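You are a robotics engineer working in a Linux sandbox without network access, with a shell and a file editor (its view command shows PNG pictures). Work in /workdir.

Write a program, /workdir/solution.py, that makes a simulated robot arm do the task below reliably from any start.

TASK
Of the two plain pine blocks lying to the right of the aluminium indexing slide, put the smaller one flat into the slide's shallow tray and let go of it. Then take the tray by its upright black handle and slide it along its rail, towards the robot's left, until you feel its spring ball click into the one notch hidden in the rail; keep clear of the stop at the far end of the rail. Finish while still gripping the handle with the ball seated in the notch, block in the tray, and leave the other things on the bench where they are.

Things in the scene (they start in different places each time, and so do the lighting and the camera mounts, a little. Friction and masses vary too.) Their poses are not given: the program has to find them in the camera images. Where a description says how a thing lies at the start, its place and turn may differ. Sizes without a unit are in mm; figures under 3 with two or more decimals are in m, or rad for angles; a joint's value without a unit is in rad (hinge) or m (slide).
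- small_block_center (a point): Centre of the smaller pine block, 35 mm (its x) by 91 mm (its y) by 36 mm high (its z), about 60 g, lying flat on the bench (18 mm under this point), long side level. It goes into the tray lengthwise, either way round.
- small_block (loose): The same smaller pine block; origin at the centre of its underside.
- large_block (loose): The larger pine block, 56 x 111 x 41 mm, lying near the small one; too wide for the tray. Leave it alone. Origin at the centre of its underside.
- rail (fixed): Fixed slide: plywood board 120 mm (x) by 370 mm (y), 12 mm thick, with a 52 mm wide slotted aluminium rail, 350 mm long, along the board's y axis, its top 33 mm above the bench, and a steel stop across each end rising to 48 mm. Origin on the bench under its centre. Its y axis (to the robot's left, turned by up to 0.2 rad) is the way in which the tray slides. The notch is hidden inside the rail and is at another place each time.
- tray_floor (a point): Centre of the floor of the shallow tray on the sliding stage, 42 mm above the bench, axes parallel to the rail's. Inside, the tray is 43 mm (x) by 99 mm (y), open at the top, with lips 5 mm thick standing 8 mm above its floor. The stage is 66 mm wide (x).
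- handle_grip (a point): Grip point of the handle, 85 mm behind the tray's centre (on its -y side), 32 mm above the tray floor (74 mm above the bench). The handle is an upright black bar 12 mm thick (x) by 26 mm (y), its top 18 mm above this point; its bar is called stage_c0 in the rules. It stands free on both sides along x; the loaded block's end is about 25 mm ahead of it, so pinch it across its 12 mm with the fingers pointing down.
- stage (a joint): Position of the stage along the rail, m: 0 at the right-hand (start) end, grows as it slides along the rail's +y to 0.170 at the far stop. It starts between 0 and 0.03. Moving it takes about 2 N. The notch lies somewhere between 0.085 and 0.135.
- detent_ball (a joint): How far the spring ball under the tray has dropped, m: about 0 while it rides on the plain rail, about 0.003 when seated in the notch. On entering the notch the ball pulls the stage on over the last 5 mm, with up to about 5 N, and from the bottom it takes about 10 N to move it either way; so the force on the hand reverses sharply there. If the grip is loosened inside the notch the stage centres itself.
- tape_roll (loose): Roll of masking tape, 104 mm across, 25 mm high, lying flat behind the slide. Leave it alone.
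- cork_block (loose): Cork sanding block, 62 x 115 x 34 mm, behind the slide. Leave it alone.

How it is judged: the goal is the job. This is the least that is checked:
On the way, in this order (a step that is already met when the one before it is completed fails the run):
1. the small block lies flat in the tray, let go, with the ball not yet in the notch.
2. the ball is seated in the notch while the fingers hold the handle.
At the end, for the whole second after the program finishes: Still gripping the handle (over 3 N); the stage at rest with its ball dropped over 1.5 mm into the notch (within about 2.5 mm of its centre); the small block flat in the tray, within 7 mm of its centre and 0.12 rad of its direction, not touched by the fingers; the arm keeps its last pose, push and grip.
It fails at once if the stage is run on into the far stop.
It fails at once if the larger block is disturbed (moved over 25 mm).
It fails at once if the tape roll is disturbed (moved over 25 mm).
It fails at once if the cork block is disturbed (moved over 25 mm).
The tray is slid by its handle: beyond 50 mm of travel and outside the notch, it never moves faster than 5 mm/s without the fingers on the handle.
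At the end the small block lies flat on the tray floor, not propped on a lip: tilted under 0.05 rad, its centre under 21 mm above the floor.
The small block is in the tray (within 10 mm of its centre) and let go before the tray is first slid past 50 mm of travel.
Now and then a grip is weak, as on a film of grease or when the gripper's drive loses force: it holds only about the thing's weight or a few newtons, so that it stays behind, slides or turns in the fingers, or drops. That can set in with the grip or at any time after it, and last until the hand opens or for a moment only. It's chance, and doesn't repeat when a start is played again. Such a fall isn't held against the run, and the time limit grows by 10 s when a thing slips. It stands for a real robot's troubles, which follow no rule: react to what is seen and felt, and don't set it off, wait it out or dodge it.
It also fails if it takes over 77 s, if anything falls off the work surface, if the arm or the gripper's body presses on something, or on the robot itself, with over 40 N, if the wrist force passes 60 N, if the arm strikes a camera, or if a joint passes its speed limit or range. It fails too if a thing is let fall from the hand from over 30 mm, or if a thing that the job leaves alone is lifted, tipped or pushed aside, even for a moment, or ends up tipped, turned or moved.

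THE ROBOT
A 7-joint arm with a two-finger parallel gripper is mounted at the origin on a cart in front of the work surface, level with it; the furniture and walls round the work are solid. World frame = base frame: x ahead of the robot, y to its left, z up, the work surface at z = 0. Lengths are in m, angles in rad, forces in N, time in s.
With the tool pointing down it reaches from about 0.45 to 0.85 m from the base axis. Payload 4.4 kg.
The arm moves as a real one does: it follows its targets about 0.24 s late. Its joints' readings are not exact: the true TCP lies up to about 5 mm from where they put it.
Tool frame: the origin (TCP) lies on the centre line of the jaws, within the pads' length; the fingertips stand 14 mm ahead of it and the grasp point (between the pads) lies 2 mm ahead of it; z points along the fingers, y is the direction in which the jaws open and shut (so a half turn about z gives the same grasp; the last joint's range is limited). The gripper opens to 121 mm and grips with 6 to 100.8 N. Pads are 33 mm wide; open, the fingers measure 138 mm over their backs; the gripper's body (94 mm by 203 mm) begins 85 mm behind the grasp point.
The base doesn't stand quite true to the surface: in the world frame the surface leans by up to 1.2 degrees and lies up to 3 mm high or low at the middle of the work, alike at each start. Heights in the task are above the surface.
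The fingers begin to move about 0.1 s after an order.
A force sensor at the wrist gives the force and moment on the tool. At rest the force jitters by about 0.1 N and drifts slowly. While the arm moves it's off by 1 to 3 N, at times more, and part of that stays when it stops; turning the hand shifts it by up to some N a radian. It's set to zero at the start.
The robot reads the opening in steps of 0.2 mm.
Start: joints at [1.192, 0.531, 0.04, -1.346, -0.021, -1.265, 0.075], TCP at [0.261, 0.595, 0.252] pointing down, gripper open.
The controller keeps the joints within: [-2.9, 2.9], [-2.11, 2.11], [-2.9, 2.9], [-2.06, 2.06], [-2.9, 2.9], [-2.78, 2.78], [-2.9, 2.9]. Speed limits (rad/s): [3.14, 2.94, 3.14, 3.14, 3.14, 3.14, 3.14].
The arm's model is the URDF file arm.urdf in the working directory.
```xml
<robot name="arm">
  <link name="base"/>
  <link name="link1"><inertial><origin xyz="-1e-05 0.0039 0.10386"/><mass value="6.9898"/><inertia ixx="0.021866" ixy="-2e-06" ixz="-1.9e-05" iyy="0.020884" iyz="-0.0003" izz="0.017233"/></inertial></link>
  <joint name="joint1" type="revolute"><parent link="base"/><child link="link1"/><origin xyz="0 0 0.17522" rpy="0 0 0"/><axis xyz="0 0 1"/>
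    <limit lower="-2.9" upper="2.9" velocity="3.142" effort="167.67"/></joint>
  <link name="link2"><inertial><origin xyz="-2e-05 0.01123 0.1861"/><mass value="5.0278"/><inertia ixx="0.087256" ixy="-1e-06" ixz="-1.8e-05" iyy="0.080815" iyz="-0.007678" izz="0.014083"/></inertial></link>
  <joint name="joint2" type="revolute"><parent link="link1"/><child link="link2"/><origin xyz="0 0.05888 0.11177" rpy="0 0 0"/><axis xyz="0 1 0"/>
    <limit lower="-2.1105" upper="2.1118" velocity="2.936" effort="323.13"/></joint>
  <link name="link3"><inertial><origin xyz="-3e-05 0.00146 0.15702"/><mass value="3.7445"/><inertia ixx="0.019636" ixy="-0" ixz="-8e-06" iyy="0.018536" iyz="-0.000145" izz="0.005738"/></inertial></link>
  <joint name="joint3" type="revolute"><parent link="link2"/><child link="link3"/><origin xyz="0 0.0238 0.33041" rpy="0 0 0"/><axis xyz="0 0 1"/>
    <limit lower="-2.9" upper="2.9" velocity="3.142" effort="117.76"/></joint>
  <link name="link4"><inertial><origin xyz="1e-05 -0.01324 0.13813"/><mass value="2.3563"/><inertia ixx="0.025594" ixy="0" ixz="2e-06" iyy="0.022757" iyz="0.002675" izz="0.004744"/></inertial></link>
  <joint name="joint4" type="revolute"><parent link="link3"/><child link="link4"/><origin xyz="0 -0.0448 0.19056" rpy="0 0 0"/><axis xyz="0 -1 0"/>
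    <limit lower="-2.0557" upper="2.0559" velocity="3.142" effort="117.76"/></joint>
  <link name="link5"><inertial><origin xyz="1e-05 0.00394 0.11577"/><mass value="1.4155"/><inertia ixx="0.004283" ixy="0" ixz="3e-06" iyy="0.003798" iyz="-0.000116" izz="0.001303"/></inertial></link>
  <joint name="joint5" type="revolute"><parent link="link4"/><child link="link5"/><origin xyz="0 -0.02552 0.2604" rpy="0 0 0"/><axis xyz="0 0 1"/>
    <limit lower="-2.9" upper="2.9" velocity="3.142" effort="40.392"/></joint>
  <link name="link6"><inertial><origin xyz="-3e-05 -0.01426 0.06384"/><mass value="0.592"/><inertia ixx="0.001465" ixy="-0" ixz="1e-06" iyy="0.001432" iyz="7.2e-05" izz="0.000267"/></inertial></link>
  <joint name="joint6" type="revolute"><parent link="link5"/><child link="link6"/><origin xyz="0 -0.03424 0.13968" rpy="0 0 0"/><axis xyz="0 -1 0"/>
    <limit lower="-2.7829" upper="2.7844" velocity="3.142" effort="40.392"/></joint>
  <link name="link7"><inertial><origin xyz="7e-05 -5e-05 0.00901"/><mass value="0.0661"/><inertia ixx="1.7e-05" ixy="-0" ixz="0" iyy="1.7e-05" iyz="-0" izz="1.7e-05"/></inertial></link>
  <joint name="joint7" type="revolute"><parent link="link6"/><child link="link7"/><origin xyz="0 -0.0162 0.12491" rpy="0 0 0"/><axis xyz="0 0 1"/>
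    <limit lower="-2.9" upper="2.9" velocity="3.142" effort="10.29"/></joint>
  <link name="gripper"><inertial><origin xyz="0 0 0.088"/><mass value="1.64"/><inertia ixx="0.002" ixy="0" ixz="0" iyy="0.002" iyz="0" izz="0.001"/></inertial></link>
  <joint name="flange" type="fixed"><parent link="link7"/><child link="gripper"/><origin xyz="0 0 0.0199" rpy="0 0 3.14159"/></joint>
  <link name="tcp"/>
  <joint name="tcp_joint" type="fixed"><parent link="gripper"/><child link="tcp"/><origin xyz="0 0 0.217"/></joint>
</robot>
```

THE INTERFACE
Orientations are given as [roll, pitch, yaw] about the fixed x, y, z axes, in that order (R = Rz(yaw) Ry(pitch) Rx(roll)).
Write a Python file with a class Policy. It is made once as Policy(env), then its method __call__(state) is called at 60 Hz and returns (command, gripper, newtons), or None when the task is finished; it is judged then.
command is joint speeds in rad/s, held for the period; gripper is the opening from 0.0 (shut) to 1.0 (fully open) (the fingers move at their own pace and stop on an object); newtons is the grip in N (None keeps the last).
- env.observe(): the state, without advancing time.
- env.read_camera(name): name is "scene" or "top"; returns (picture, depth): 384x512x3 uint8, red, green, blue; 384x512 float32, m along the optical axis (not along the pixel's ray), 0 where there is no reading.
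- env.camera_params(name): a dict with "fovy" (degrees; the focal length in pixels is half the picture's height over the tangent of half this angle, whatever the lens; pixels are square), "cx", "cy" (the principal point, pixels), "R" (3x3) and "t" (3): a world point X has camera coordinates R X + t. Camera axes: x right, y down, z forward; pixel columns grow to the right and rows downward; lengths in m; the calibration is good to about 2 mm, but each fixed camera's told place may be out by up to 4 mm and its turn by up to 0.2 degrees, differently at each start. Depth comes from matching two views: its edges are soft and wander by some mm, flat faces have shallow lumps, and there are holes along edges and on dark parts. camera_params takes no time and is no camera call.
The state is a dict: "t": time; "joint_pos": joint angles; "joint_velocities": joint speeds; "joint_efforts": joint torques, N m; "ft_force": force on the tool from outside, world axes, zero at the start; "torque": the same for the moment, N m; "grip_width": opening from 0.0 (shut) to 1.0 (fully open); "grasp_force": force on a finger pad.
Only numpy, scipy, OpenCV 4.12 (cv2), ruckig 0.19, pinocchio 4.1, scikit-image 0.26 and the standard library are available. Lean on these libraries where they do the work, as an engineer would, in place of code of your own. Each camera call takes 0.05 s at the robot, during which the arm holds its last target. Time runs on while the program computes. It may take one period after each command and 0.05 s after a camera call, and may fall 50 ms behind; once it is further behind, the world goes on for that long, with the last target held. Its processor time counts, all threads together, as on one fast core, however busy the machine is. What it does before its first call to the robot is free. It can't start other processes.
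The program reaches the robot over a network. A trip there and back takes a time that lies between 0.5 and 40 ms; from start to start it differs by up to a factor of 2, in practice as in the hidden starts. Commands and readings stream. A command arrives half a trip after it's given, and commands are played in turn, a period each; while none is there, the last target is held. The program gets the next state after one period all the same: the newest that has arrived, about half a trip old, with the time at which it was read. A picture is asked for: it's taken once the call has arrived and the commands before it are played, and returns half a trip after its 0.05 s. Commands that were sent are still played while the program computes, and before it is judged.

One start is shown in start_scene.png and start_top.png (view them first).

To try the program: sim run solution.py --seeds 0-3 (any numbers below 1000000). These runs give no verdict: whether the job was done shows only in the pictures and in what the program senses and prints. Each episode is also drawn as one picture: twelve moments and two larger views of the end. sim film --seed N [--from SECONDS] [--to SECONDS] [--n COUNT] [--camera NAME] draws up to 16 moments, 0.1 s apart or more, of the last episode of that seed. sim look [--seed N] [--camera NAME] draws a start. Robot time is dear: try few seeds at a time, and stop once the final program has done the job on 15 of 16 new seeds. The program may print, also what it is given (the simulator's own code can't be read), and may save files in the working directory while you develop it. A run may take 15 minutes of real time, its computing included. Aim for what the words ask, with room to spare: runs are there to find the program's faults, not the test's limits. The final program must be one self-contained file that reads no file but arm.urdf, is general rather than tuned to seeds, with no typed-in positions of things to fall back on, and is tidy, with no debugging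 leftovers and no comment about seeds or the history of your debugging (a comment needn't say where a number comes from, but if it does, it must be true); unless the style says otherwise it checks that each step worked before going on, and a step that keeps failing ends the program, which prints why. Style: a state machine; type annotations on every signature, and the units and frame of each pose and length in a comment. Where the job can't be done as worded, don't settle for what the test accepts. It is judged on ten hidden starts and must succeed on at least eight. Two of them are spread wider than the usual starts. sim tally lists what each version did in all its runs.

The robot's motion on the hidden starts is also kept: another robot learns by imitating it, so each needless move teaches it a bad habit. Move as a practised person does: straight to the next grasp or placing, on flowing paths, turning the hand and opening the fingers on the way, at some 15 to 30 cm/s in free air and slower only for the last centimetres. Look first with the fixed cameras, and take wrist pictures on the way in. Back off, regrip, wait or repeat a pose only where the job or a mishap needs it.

View /workdir/start_scene.png

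View /workdir/start_top.png

```bash
cd /workdir; ls -la; sim --help; sim run --help; sim look --help; sim film --help; nproc; python3 --version
```

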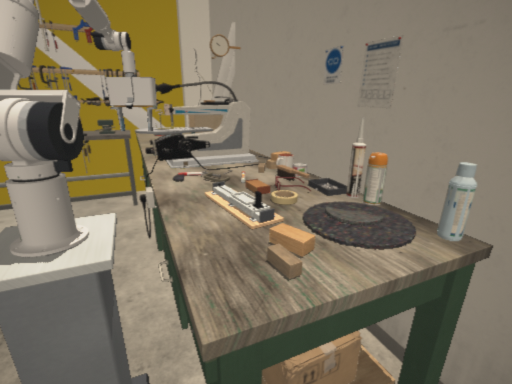

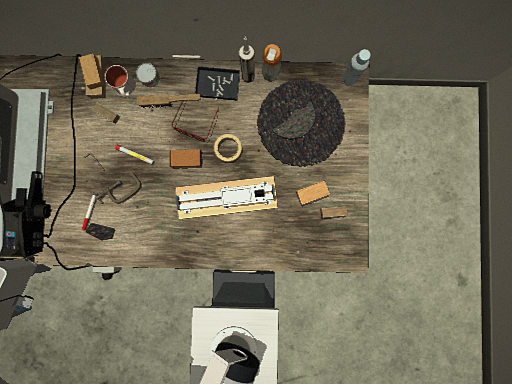

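```text
total 596
drwxr-xr-x  3 agent agent   4096 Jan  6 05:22 .
drwxr-xr-x 23 root  root    4096 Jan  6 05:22 ..
-rw-r--r--  1 agent agent   3484 Jan  1  1970 arm.urdf
drwxr-xr-x  2 agent agent   4096 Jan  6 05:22 pics
-rw-r--r--  1 agent agent 236083 Jan  1  1970 start_scene.png
-rw-r--r--  1 agent agent 352343 Jan  1  1970 start_top.png
usage: sim [-h] {run,look,film,tally} ...

positional arguments:
  {run,look,film,tally}

options:
  -h, --help            show this help message and exit
usage: sim run [-h] [--seeds SEEDS] [--film] program

positional arguments:
  program

options:
  -h, --help     show this help message and exit
  --seeds SEEDS
  --film
usage: sim look [-h] [--seed SEED] [--camera CAMERA]

options:
  -h, --help       show this help message and exit
  --seed SEED
  --camera CAMERA
usage: sim film [-h] [--seed SEED] [--from START] [--to STOP] [--n N]
                [--camera CAMERA]

options:
  -h, --help       show this help message and exit
  --seed SEED
  --from START
  --to STOP
  --n N
  --camera CAMERA
4
Python 3.13.15
```

```bash
cd /workdir; mkdir -p data; cat > dump.py <<'E'
import numpy as np, time, os, pickle
class Policy:
    def __init__(s, env):
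        d={'state':env.observe()}
        for n in ('top','scene'):
            d[n+'_p']=env.camera_params(n)
            d[n]=[env.read_camera(n) for _ in range(4)]
        k=len(os.listdir('data'))
        fn='data/d_%d_%d.pkl'%(time.time()*1000,os.getpid())
        pickle.dump(d,open(fn,'wb')); print(fn, d['top_p'], d['scene_p'], d['state'], env.observe()['t'])
    def __call__(s, st): return None
E
time sim run dump.py --seeds 0-3; ls data pics; sim tally
```

```text
seed 0: ran (1.85 s)
  peaks (forces smoothed over 0.04 s; joint_speed as a share of its limit): {'wrist_N': 0.02, 'joint_speed': 0.0}
  printed:
    data/d_1799212985960_920.pkl {'fovy': 55.27329912727293, 'cx': 258.2681453752809, 'cy': 192.60950342561085, 'R': array([[ 0.00418121, -0.99993929,  0.01019502],
           [-0.99812471, -0.00479582, -0.06102516],
           [ 0.06107035, -0.00992074, -0.99808416]]), 't': array([-0.04466307,  0.59492827,  1.3535093 ])} {'fovy': 70.1662201631898, 'cx': 254.82456772621103, 'cy': 194.65952526849222, 'R': array([[ 0.90862886, -0.41594498, -0.03719367],
           [-0.17195656, -0.29149488, -0.94098973],
           [ 0.38055819,  0.86140612, -0.33638513]]), 't': array([-0.54189803,  0.14887384,  0.75004801])} {'t': 0.0, 'joint_pos': array([ 1.19231023,  0.53187522,  0.04037847, -1.34582718, -0.0212669 ,
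           -1.26502843,  0.07540861]), 'joint_velocities': array([-0.0027771 , -0.00111783, -0.0024308 ,  0.00015941,  0.00183464,
            0.00438724,  0.00015273]), 'joint_efforts': array([-5.36643702e-01, -4.59371089e+01, -2.25179831e+00,  1.83056214e+01,
           -1.06909431e+00,  4.63092617e-02,  2.06560911e-02]), 'ft_force': array([0., 0., 0.]), 'torque': array([-0.00350055, -0.00226429, -0.00526539]), 'grasp_force': 0.0, 'grip_width': 1.0001981505944517} 0.5417
seed 1: ran (1.91 s)
  peaks (forces smoothed over 0.04 s; joint_speed as a share of its limit): {'wrist_N': 0.02, 'joint_speed': 0.0}
  printed:
    data/d_1799212985981_919.pkl {'fovy': 55.27329912727293, 'cx': 258.2681453752809, 'cy': 192.60950342561085, 'R': array([[-0.01922582, -0.99969269,  0.01564905],
           [-0.99915574,  0.01864241, -0.03660958],
           [ 0.03630659, -0.01633969, -0.99920711]]), 't': array([-0.05163512,  0.56456068,  1.36445514])} {'fovy': 70.1662201631898, 'cx': 254.82456772621103, 'cy': 194.65952526849222, 'R': array([[ 0.9052215 , -0.4248153 , -0.01029544],
           [-0.15422129, -0.30585484, -0.93950445],
           [ 0.39596696,  0.8520474 , -0.34238194]]), 't': array([-0.5647494 ,  0.14410793,  0.72111432])} {'t': 0.0, 'joint_pos': array([ 1.19231572,  0.53188026,  0.0403708 , -1.34583265, -0.02126534,
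           -1.26501389,  0.07539774]), 'joint_velocities': array([-0.00237664, -0.0001008 ,  0.002794  ,  0.00252853,  0.0021784 ,
            0.00230853,  0.00093731]), 'joint_efforts': array([-5.33612084e-01, -4.59145508e+01, -2.24095381e+00,  1.83324743e+01,
           -1.04899983e+00,  5.49731585e-02,  2.03028917e-02]), 'ft_force': array([0., 0., 0.]), 'torque': array([ 0.00519594, -0.01188806,  0.0035172 ]), 'grasp_force': 0.0, 'grip_width': 1.0001981505944517} 0.6
seed 2: ran (1.84 s)
  peaks (forces smoothed over 0.04 s; joint_speed as a share of its limit): {'wrist_N': 0.02, 'joint_speed': 0.0}
  printed:
    data/d_1799212986149_922.pkl {'fovy': 55.27329912727293, 'cx': 258.2681453752809, 'cy': 192.60950342561085, 'R': array([[-0.02908484, -0.99956713,  0.00442955],
           [-0.99792693,  0.02878203, -0.05756254],
           [ 0.05741013, -0.00609457, -0.99833208]]), 't': array([-0.03792698,  0.57997896,  1.38048764])} {'fovy': 70.1662201631898, 'cx': 254.82456772621103, 'cy': 194.65952526849222, 'R': array([[ 0.90929793, -0.41613861, -0.00243757],
           [-0.14796986, -0.31784081, -0.93652664],
           [ 0.38895013,  0.85194242, -0.35058796]]), 't': array([-0.55234998,  0.12863042,  0.75234067])} {'t': 0.0, 'joint_pos': array([ 1.19232312,  0.53188045,  0.04037434, -1.34582769, -0.02127132,
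           -1.26500948,  0.07540141]), 'joint_velocities': array([ 1.66857480e-03,  9.91840362e-04,  1.47837314e-03, -1.83706973e-03,
            1.84033810e-03,  9.11197672e-04,  9.07802937e-05]), 'joint_efforts': array([-5.37050659e-01, -4.59352565e+01, -2.27466869e+00,  1.83053753e+01,
           -1.06291427e+00,  4.78402489e-02, -3.74407743e-03]), 'ft_force': array([0., 0., 0.]), 'torque': array([ 0.00130858,  0.00682694, -0.00371821]), 'grasp_force': 0.0, 'grip_width': 1.0001981505944517} 0.5333
seed 3: ran (1.87 s)
  peaks (forces smoothed over 0.04 s; joint_speed as a share of its limit): {'wrist_N': 0.02, 'joint_speed': 0.0}
  printed:
    data/d_1799212985864_921.pkl {'fovy': 55.27329912727293, 'cx': 258.2681453752809, 'cy': 192.60950342561085, 'R': array([[-0.01258654, -0.99991162,  0.00428229],
           [-0.99894542,  0.01238503, -0.04421149],
           [ 0.04415454, -0.00483424, -0.99901302]]), 't': array([-0.04633417,  0.57607843,  1.3825776 ])} {'fovy': 70.1662201631898, 'cx': 254.82456772621103, 'cy': 194.65952526849222, 'R': array([[ 0.91894596, -0.39405842,  0.0160091 ],
           [-0.11972254, -0.31741057, -0.94070029],
           [ 0.37577233,  0.86253608, -0.33886084]]), 't': array([-0.54714887,  0.13244789,  0.74790412])} {'t': 0.0, 'joint_pos': array([ 1.19231779,  0.53187946,  0.04036885, -1.34582832, -0.02125794,
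           -1.26501679,  0.07540314]), 'joint_velocities': array([ 0.00023909,  0.00153232, -0.00070322, -0.00119945,  0.00051357,
           -0.00143646, -0.00026635]), 'joint_efforts': array([-5.14148292e-01, -4.59256235e+01, -2.26289135e+00,  1.82847741e+01,
           -1.06350074e+00,  6.09335453e-02,  2.50108669e-02]), 'ft_force': array([0., 0., 0.]), 'torque': array([-0.00345812, -0.00480741, -0.00735137]), 'grasp_force': 0.0, 'grip_width': 1.0001981505944517} 0.5667
4 run
data:
d_1799212985864_921.pkl
d_1799212985960_920.pkl
d_1799212985981_919.pkl
d_1799212986149_922.pkl

pics:
version 1, dump.py: 4 runs, on seeds 0-3; peak wrist force 0 N, highest fall 0 mm, largest shift of a thing to be left alone 0 mm
The program as it stands hasn't run.

real	0m11.985s
user	0m0.033s
sys	0m0.004s
```

```bash
cd /workdir; cd data; mv d_*5960_920.pkl s0.pkl; mv d_*5981_919.pkl s1.pkl; mv d_*6149_922.pkl s2.pkl; mv d_*5864_921.pkl s3.pkl; cd ..
cat > v.py <<'E'
import pickle,cv2,numpy as np,sys
rows=[]
for s in range(4):
    d=pickle.load(open(f'data/s{s}.pkl','rb'))
    im=d['top'][0][0][140:260,160:380]; a=cv2.resize(im,None,fx=4,fy=4,interpolation=cv2.INTER_CUBIC)
    im=d['scene'][0][0][170:290,160:380]; b=cv2.resize(im,None,fx=4,fy=4,interpolation=cv2.INTER_CUBIC)
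    rows.append(np.hstack([a,b]))
cv2.imwrite('pics/a.png',np.vstack(rows)[...,::-1])
def cloud(dep,p):
    f=192/np.tan(np.radians(p['fovy'])/2)
    v,u=np.mgrid[:384,:512]
    X=np.stack([(u-p['cx'])/f*dep,(v-p['cy'])/f*dep,dep],-1)
    return (X-p['t'])@p['R']
rows=[]
for s in range(4):
    d=pickle.load(open(f'data/s{s}.pkl','rb'))
    r=[]
    for n,sl in (('top',np.s_[140:260,160:380]),('scene',np.s_[170:290,160:380])):
        dep=d[n][0][1]; z=cloud(dep,d[n+'_p'])[...,2]
        c=cv2.applyColorMap(np.clip((z+.02)/.12*255,0,255).astype(np.uint8),cv2.COLORMAP_TURBO); c[dep==0]=0
        r.append(cv2.resize(c[sl],None,fx=4,fy=4,interpolation=cv2.INTER_NEAREST))
        print(n,np.std((d[n][1][1]-dep)[sl][(dep[sl]>0)&(d[n][1][1][sl]>0)]), np.median(np.abs(d[n][1][1]-dep)[sl]),np.std(d[n][1][0].astype(float)-d[n][0][0]))
    rows.append(np.hstack(r))
cv2.imwrite('pics/b.png',np.vstack(rows))
E
python3 v.py
```

View /workdir/pics/a.png

View /workdir/pics/b.png

```text
top 0.0050838906 0.003124535 2.7545475814139144
scene 0.00638364 0.0022346377 0.7069554729582872
top 0.0050266413 0.0031591654 2.8094895966129436
scene 0.0054194913 0.0022414327 0.7195135577885841
top 0.005396304 0.003254354 2.778802609265558
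scene 0.005108323 0.0023066401 0.7247521135219657
top 0.0052583823 0.0032568574 2.7776133959484115
scene 0.0054750647 0.002324164 0.7477959073925387
```

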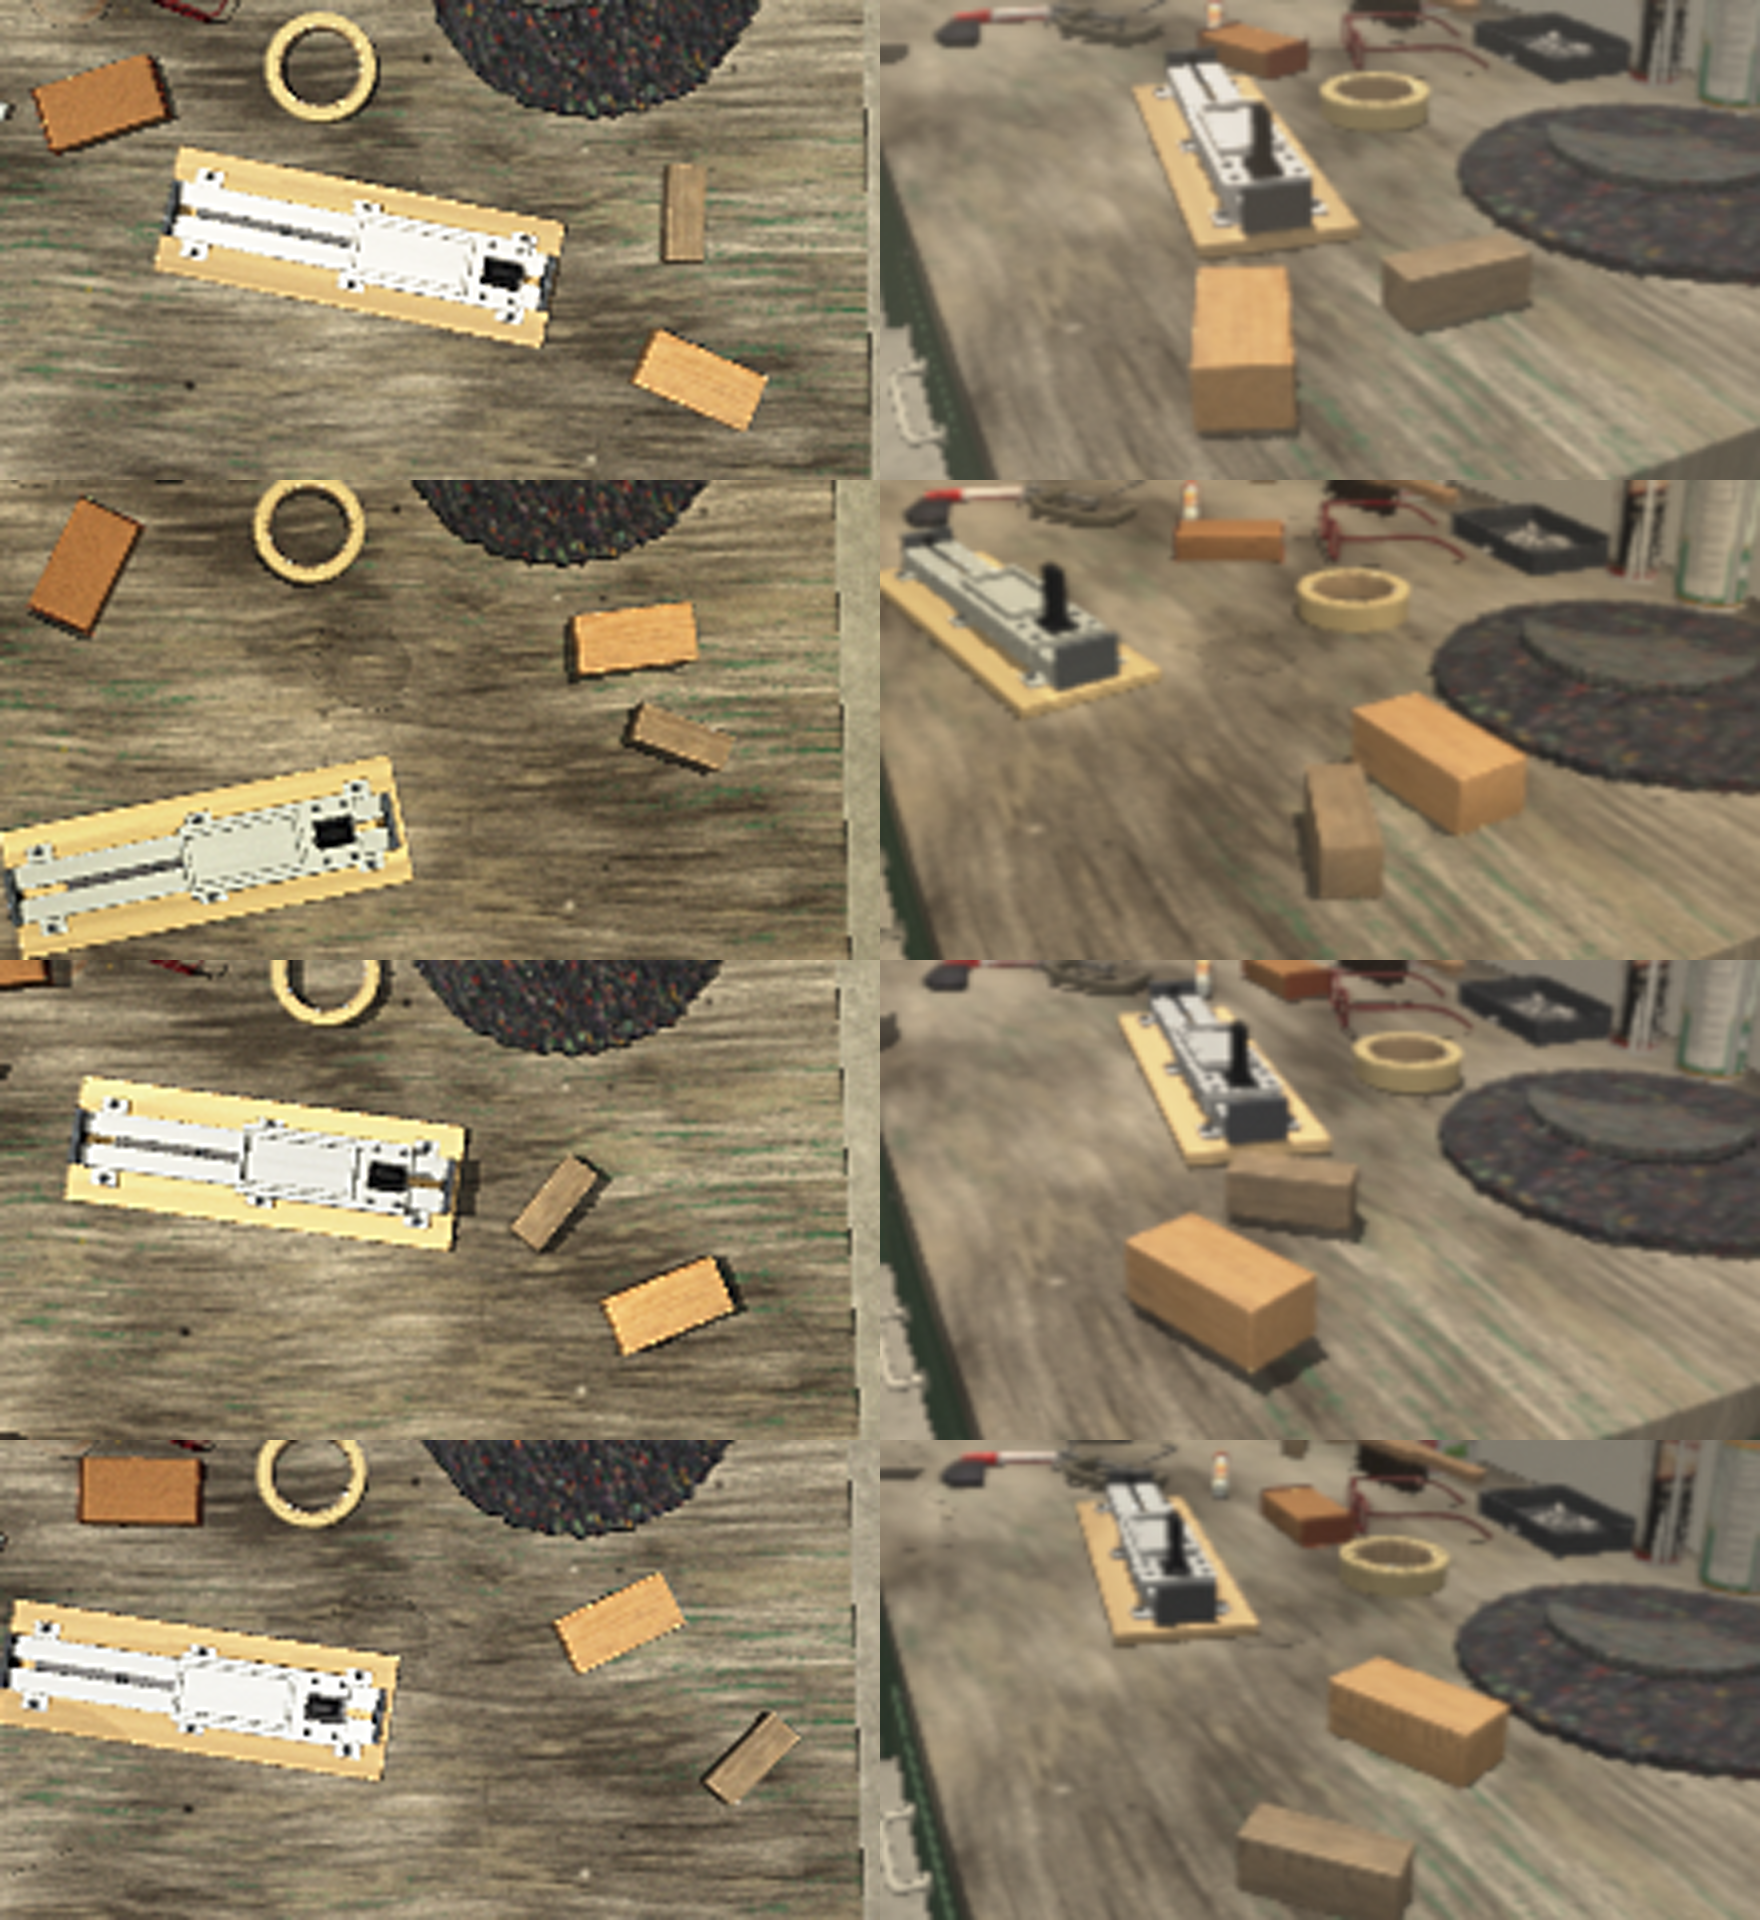

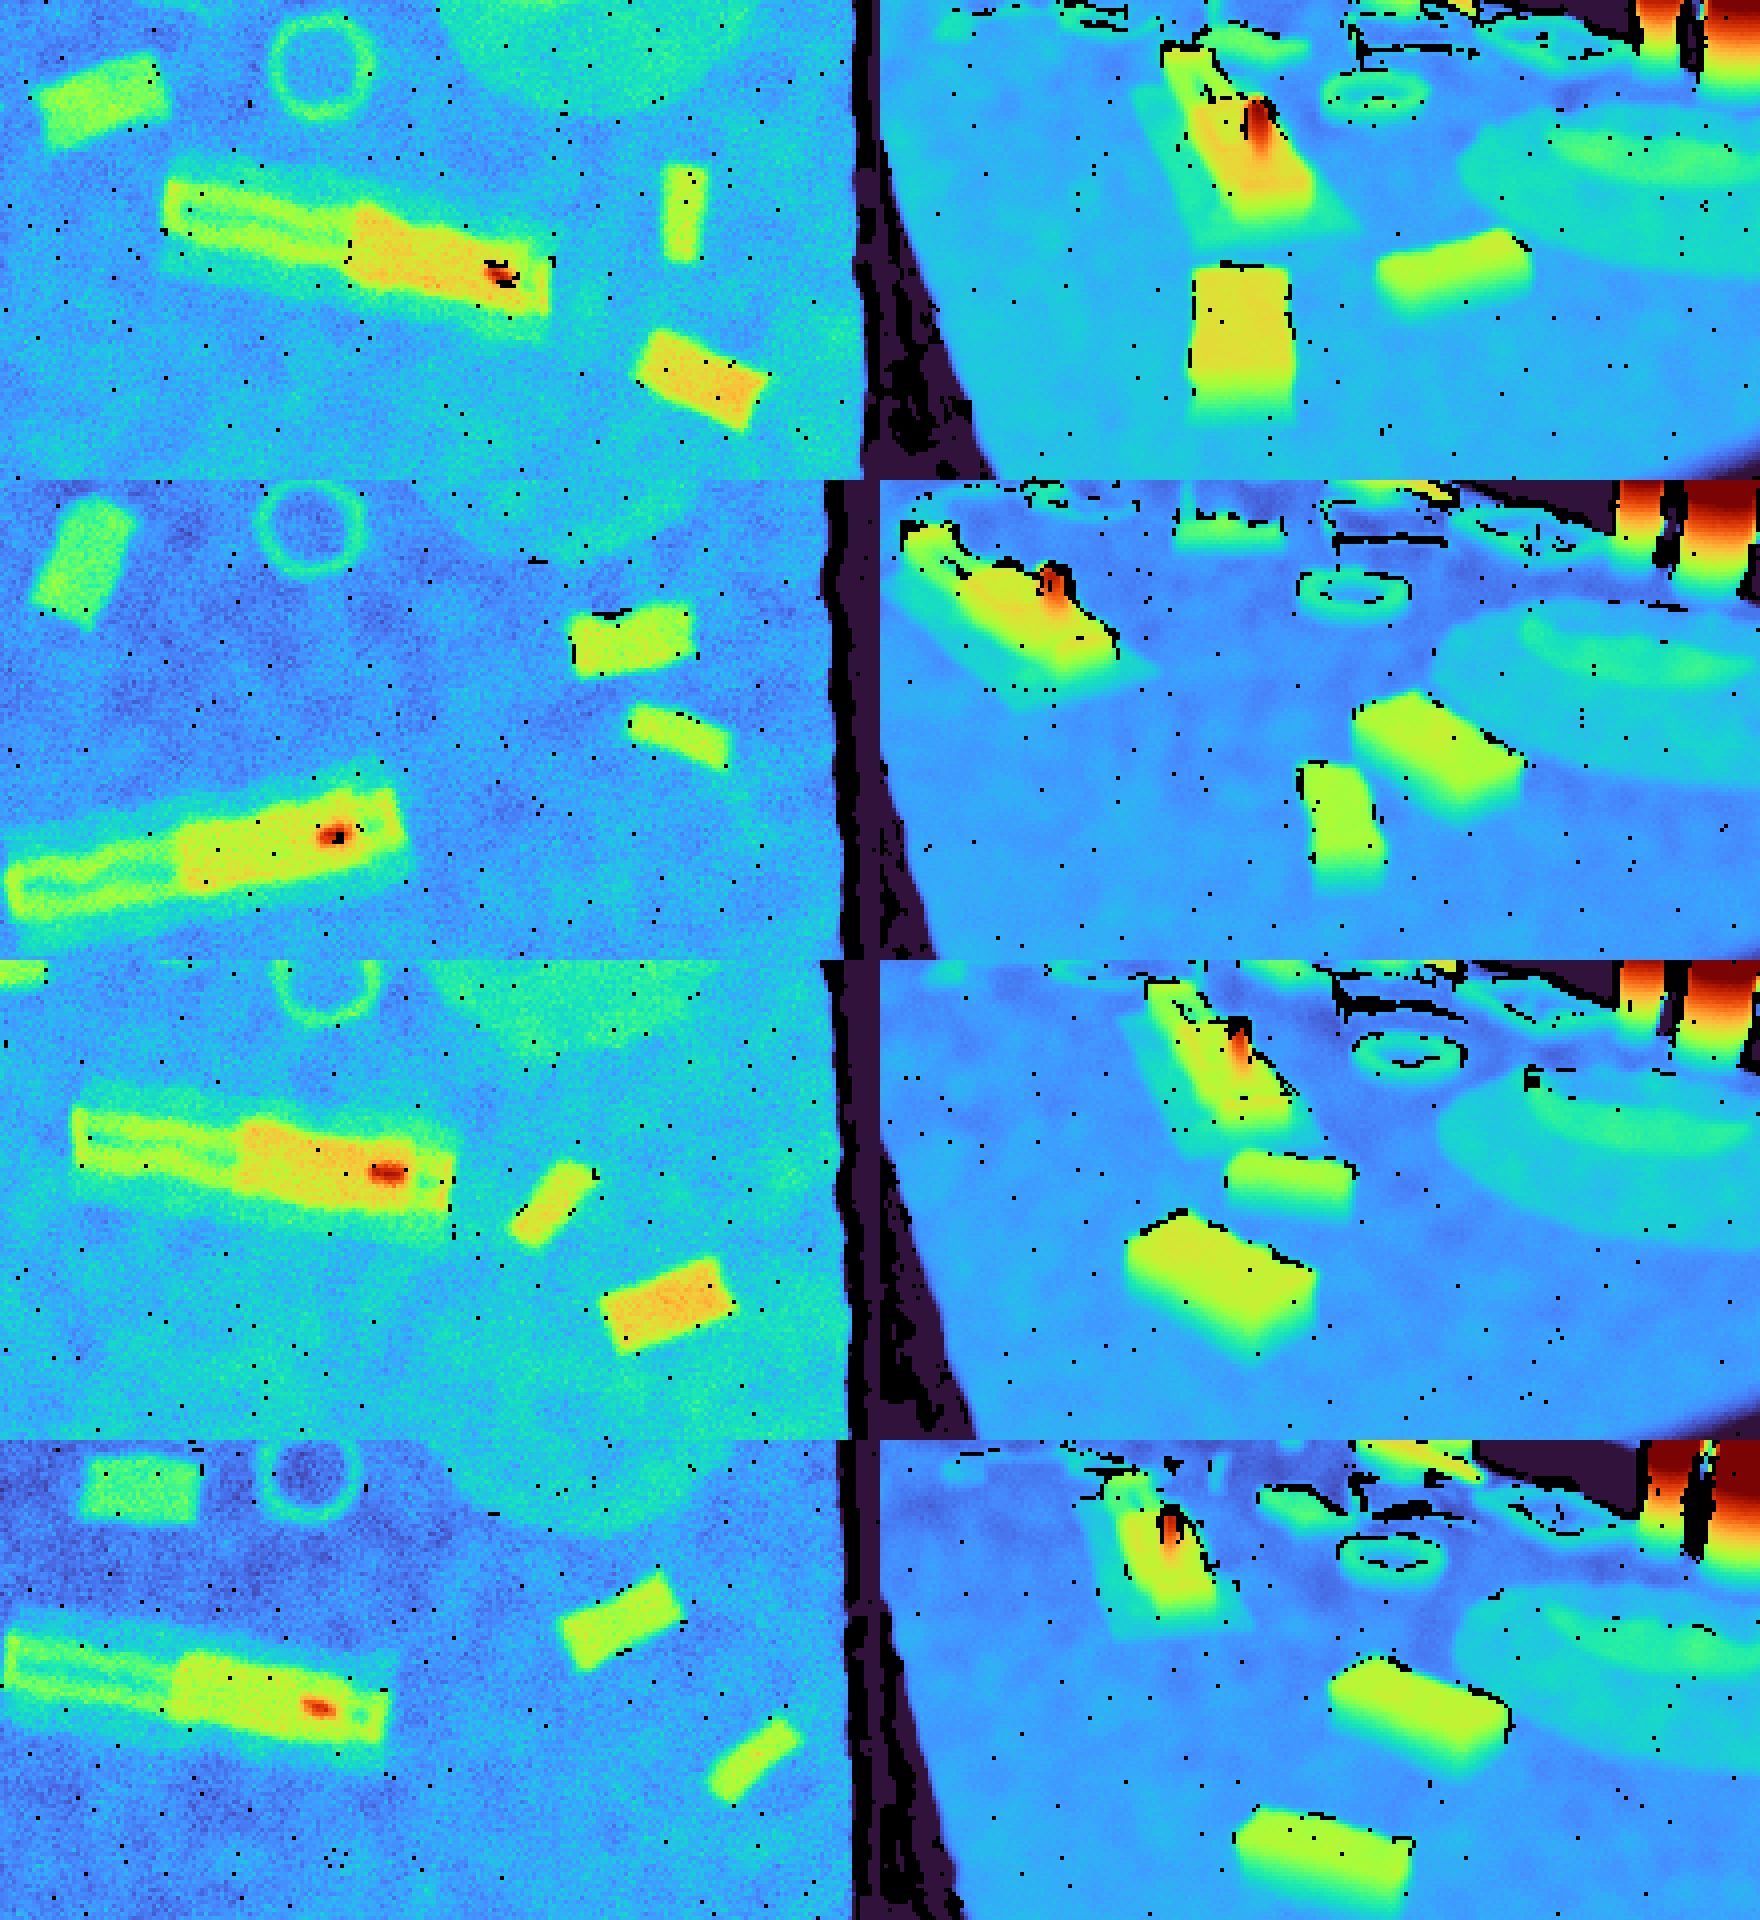

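```bash
cd /workdir; cat > common.py <<'E'
import pickle,cv2,numpy as np
def cloud(dep,p):
    f=192/np.tan(np.radians(p['fovy'])/2)
    v,u=np.mgrid[:384,:512]
    X=np.stack([(u-p['cx'])/f*dep,(v-p['cy'])/f*dep,dep],-1)
    return (X-p['t'])@p['R']
def proj(X,p):
    f=192/np.tan(np.radians(p['fovy'])/2)
    c=X@p['R'].T+p['t']
    return np.stack([c[...,0]/c[...,2]*f+p['cx'],c[...,1]/c[...,2]*f+p['cy']],-1)
E
cat > v.py <<'E'
from common import *
for s in range(4):
    d=pickle.load(open(f'data/s{s}.pkl','rb'))
    for n in ('top','scene'):
        p=d[n+'_p']; P=cloud(d[n][0][1],p).reshape(-1,3)
        P=P[(P[:,0]>.4)&(P[:,0]<.8)&(abs(P[:,1])<.45)&(abs(P[:,2])<.03)]
        A=np.c_[P[:,0]-.6,P[:,1],np.ones(len(P))]; w=np.ones(len(P),bool)
        for t in (.01,.006,.005,.004,.004,.004):
            c=np.linalg.lstsq(A[w],P[w,2],rcond=None)[0]; w=abs(A@c-P[:,2])<t
        print(s,n,np.round(-p['R'].T@p['t'],3),np.round(c,4))
d=pickle.load(open(f'data/s1.pkl','rb'))
rows=[]
for k in range(4):
    r=[]
    for n,sl in (('top',np.s_[160:260,160:360]),('scene',np.s_[180:280,160:360])):
        dep=d[n][k][1] ; z=cloud(dep,d[n+'_p'])[...,2]
        c=cv2.applyColorMap(np.clip((z+.02)/.12*255,0,255).astype(np.uint8),cv2.COLORMAP_TURBO); c[dep==0]=0
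        r.append(cv2.resize(c[sl],None,fx=4,fy=4,interpolation=cv2.INTER_NEAREST))
    rows.append(np.hstack(r))
cv2.imwrite('pics/b.png',np.vstack(rows[:3]))
rows=[]
for s,sl in ((0,np.s_[170:235,190:310]),(2,np.s_[160:225,170:290]),(1,np.s_[200:265,155:275])):
    d=pickle.load(open(f'data/s{s}.pkl','rb'))
    im=np.mean([f[0] for f in d['top']],0).astype(np.uint8)
    rows.append(cv2.resize(im[sl],None,fx=10,fy=10,interpolation=cv2.INTER_NEAREST))
cv2.imwrite('pics/a.png',np.vstack(rows)[...,::-1])
E
python3 v.py
```

View /workdir/pics/a.png

View /workdir/pics/b.png

```text
0 top [ 0.511 -0.028  1.388] [-0.0104 -0.0093  0.008 ]
0 scene [ 0.233 -0.828  0.372] [-0.0135 -0.0043  0.0069]
1 top [ 0.514 -0.04   1.385] [-0.0059 -0.0074  0.0035]
1 scene [ 0.248 -0.81   0.376] [-0.0109 -0.0044  0.0027]
2 top [ 0.498 -0.046  1.412] [-0.0094 -0.0069  0.0111]
2 scene [ 0.229 -0.83   0.383] [-0.0122 -0.0045  0.0029]
3 top [ 0.514 -0.047  1.407] [-0.0097 -0.0126  0.002 ]
3 scene [ 0.238 -0.819  0.387] [-0.0108 -0.0089  0.0019]
```

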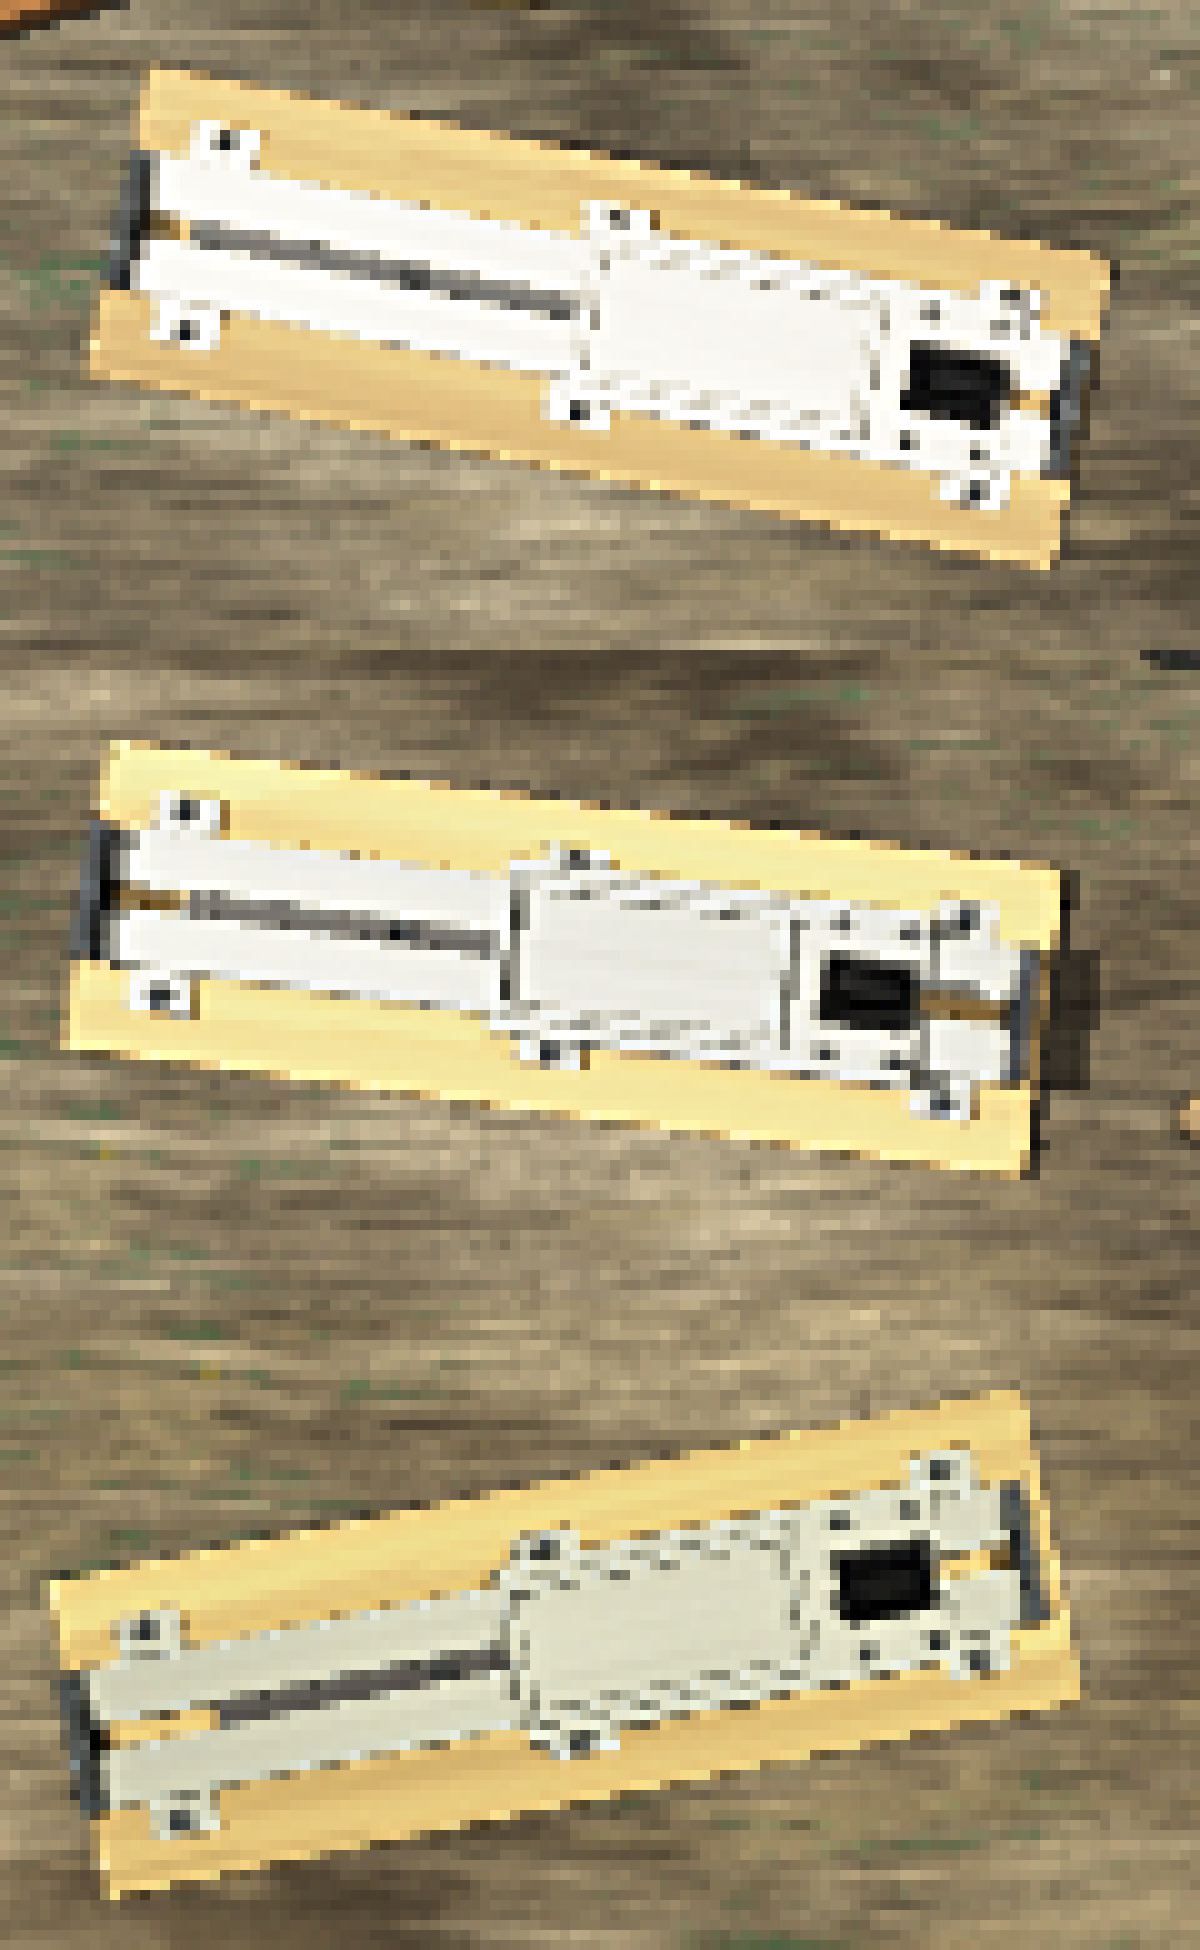

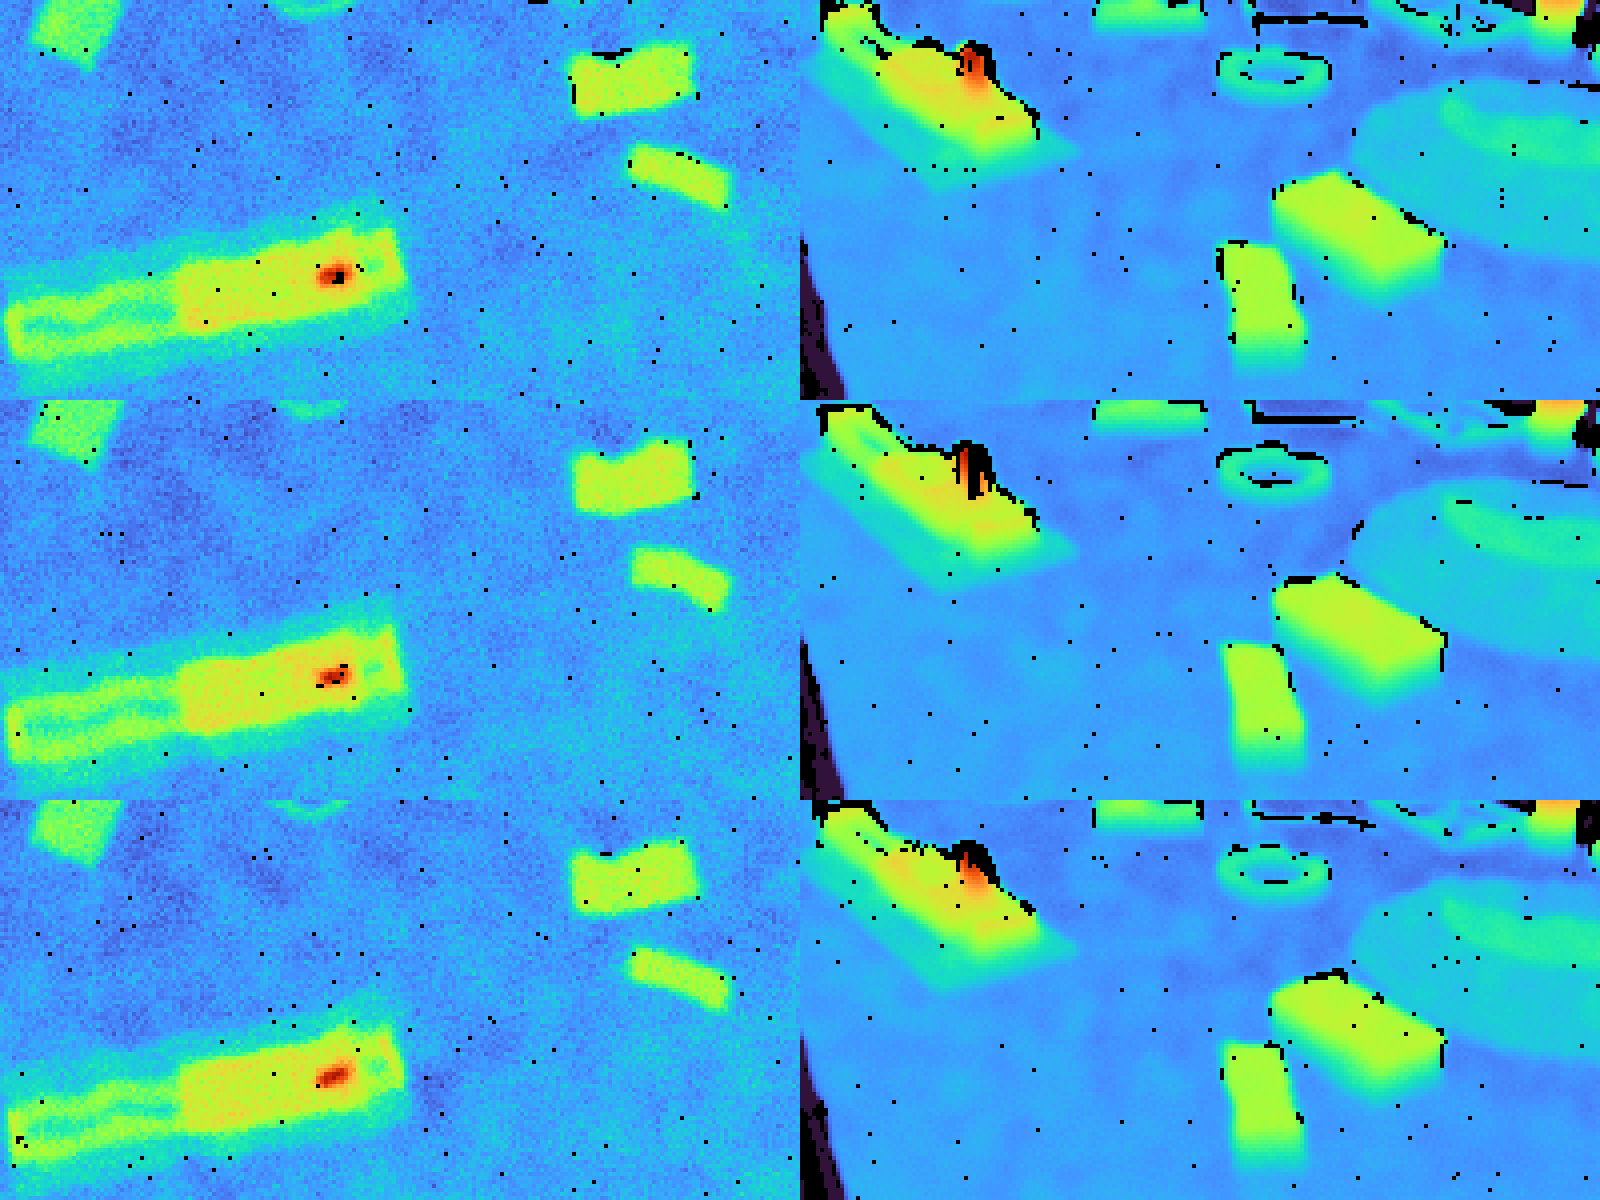

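```bash
cd /workdir; cat > reach.py <<'E'
import pinocchio as pin, numpy as np
from scipy.optimize import minimize
from common import *
m=pin.buildModelFromUrdf('arm.urdf'); D=m.createData(); f=m.getFrameId('tcp')
def fk(q):
    pin.framesForwardKinematics(m,D,q); return D.oMf[f].copy()
q0=np.array([1.192, 0.531, 0.04, -1.346, -0.021, -1.265, 0.075]); T=fk(q0); print(T)
for z in (.03,.07,.12):
  for j3 in (-1.2,-.8,-.4,0,.4,.8,1.2):
    def con(q):
        T=fk(q); return np.r_[T.translation[1],T.translation[2]-z,T.rotation[:2,2],q[2]-j3,q[3]+2.02]
    r=minimize(lambda q:q[6]**2,np.array([-j3*.8,.2,j3,-2,0,-.9,0]),constraints={'type':'eq','fun':con},method='SLSQP')
    print(z,j3,round(fk(r.x).translation[0],3),np.round(r.x,2))
for s in range(4):
    d=pickle.load(open(f'data/s{s}.pkl','rb')); P=cloud(d['top'][0][1],d['top_p'])
    k=(d['top'][0][1]>0)&(P[...,2]>.07)&(P[...,0]>.35)&(P[...,0]<.65)&(abs(P[...,1])<.3); print(P[k].mean(0))
z=P[...,2]; c=cv2.applyColorMap(np.clip((z+.02)/.4*255,0,255).astype(np.uint8),cv2.COLORMAP_TURBO); c[d['top'][0][1]==0]=0
cv2.imwrite('pics/a.png',cv2.resize(np.hstack([c,d['top'][0][0][...,::-1]]),None,fx=1.8,fy=1.8))
E
python3 reach.py
```

View /workdir/pics/a.png

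```text
  R =
    0.401335     0.915931 -0.000211123
    0.915931    -0.401335  8.13598e-05
-1.02111e-05 -0.000226027           -1
  p = 0.260909  0.59521 0.252535

0.03 -1.2 0.392 [ 0.74  1.08 -1.2  -2.02  1.24 -1.06 -0.  ]
0.03 -0.8 0.412 [ 0.61  0.78 -0.8  -2.02  0.87 -0.72 -0.  ]
0.03 -0.4 0.448 [ 0.37  0.62 -0.4  -2.02  0.43 -0.58  0.  ]
0.03 0 0.491 [ 0.08  0.56  0.   -2.02 -0.   -0.57 -0.  ]
0.03 0.4 0.532 [-0.22  0.56  0.4  -2.02 -0.36 -0.63 -0.  ]
0.03 0.8 0.565 [-0.51  0.63  0.8  -2.02 -0.65 -0.77 -0.  ]
0.03 1.2 0.589 [-0.74  0.79  1.2  -2.02 -0.9  -1.   -0.  ]
0.07 -1.2 0.383 [ 0.78  0.96 -1.2  -2.02  1.1  -1.03  0.  ]
0.07 -0.8 0.405 [ 0.64  0.68 -0.8  -2.02  0.72 -0.75 -0.  ]
0.07 -0.4 0.441 [ 0.38  0.53 -0.4  -2.02  0.33 -0.65  0.  ]
0.07 0 0.481 [ 0.08  0.47  0.   -2.02 -0.   -0.65 -0.  ]
0.07 0.4 0.519 [-0.23  0.47  0.4  -2.02 -0.28 -0.7  -0.  ]
0.07 0.8 0.552 [-0.51  0.54  0.8  -2.02 -0.53 -0.8  -0.  ]
0.07 1.2 0.578 [-0.75  0.68  1.2  -2.02 -0.78 -1.    0.  ]
0.12 -1.2 0.367 [ 0.84  0.8  -1.2  -2.02  0.92 -1.   -0.  ]
0.12 -0.8 0.393 [ 0.68  0.54 -0.8  -2.02  0.54 -0.8   0.  ]
0.12 -0.4 0.426 [ 0.4   0.42 -0.4  -2.02  0.23 -0.75 -0.  ]
0.12 0 0.463 [ 0.08  0.37  0.   -2.02 -0.   -0.75 -0.  ]
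0.12 0.4 0.498 [-0.23  0.37  0.4  -2.02 -0.2  -0.79 -0.  ]
0.12 0.8 0.531 [-0.52  0.42  0.8  -2.02 -0.39 -0.86 -0.  ]
0.12 1.2 0.557 [-0.77  0.55  1.2  -2.02 -0.61 -1.   -0.  ]
[ 0.53597899 -0.13323497  0.08175793]
[ 0.4363624  -0.00489474  0.07932689]
[ 0.57379083 -0.04767886  0.08113596]
[0.52274961 0.01508084 0.07717123]
```

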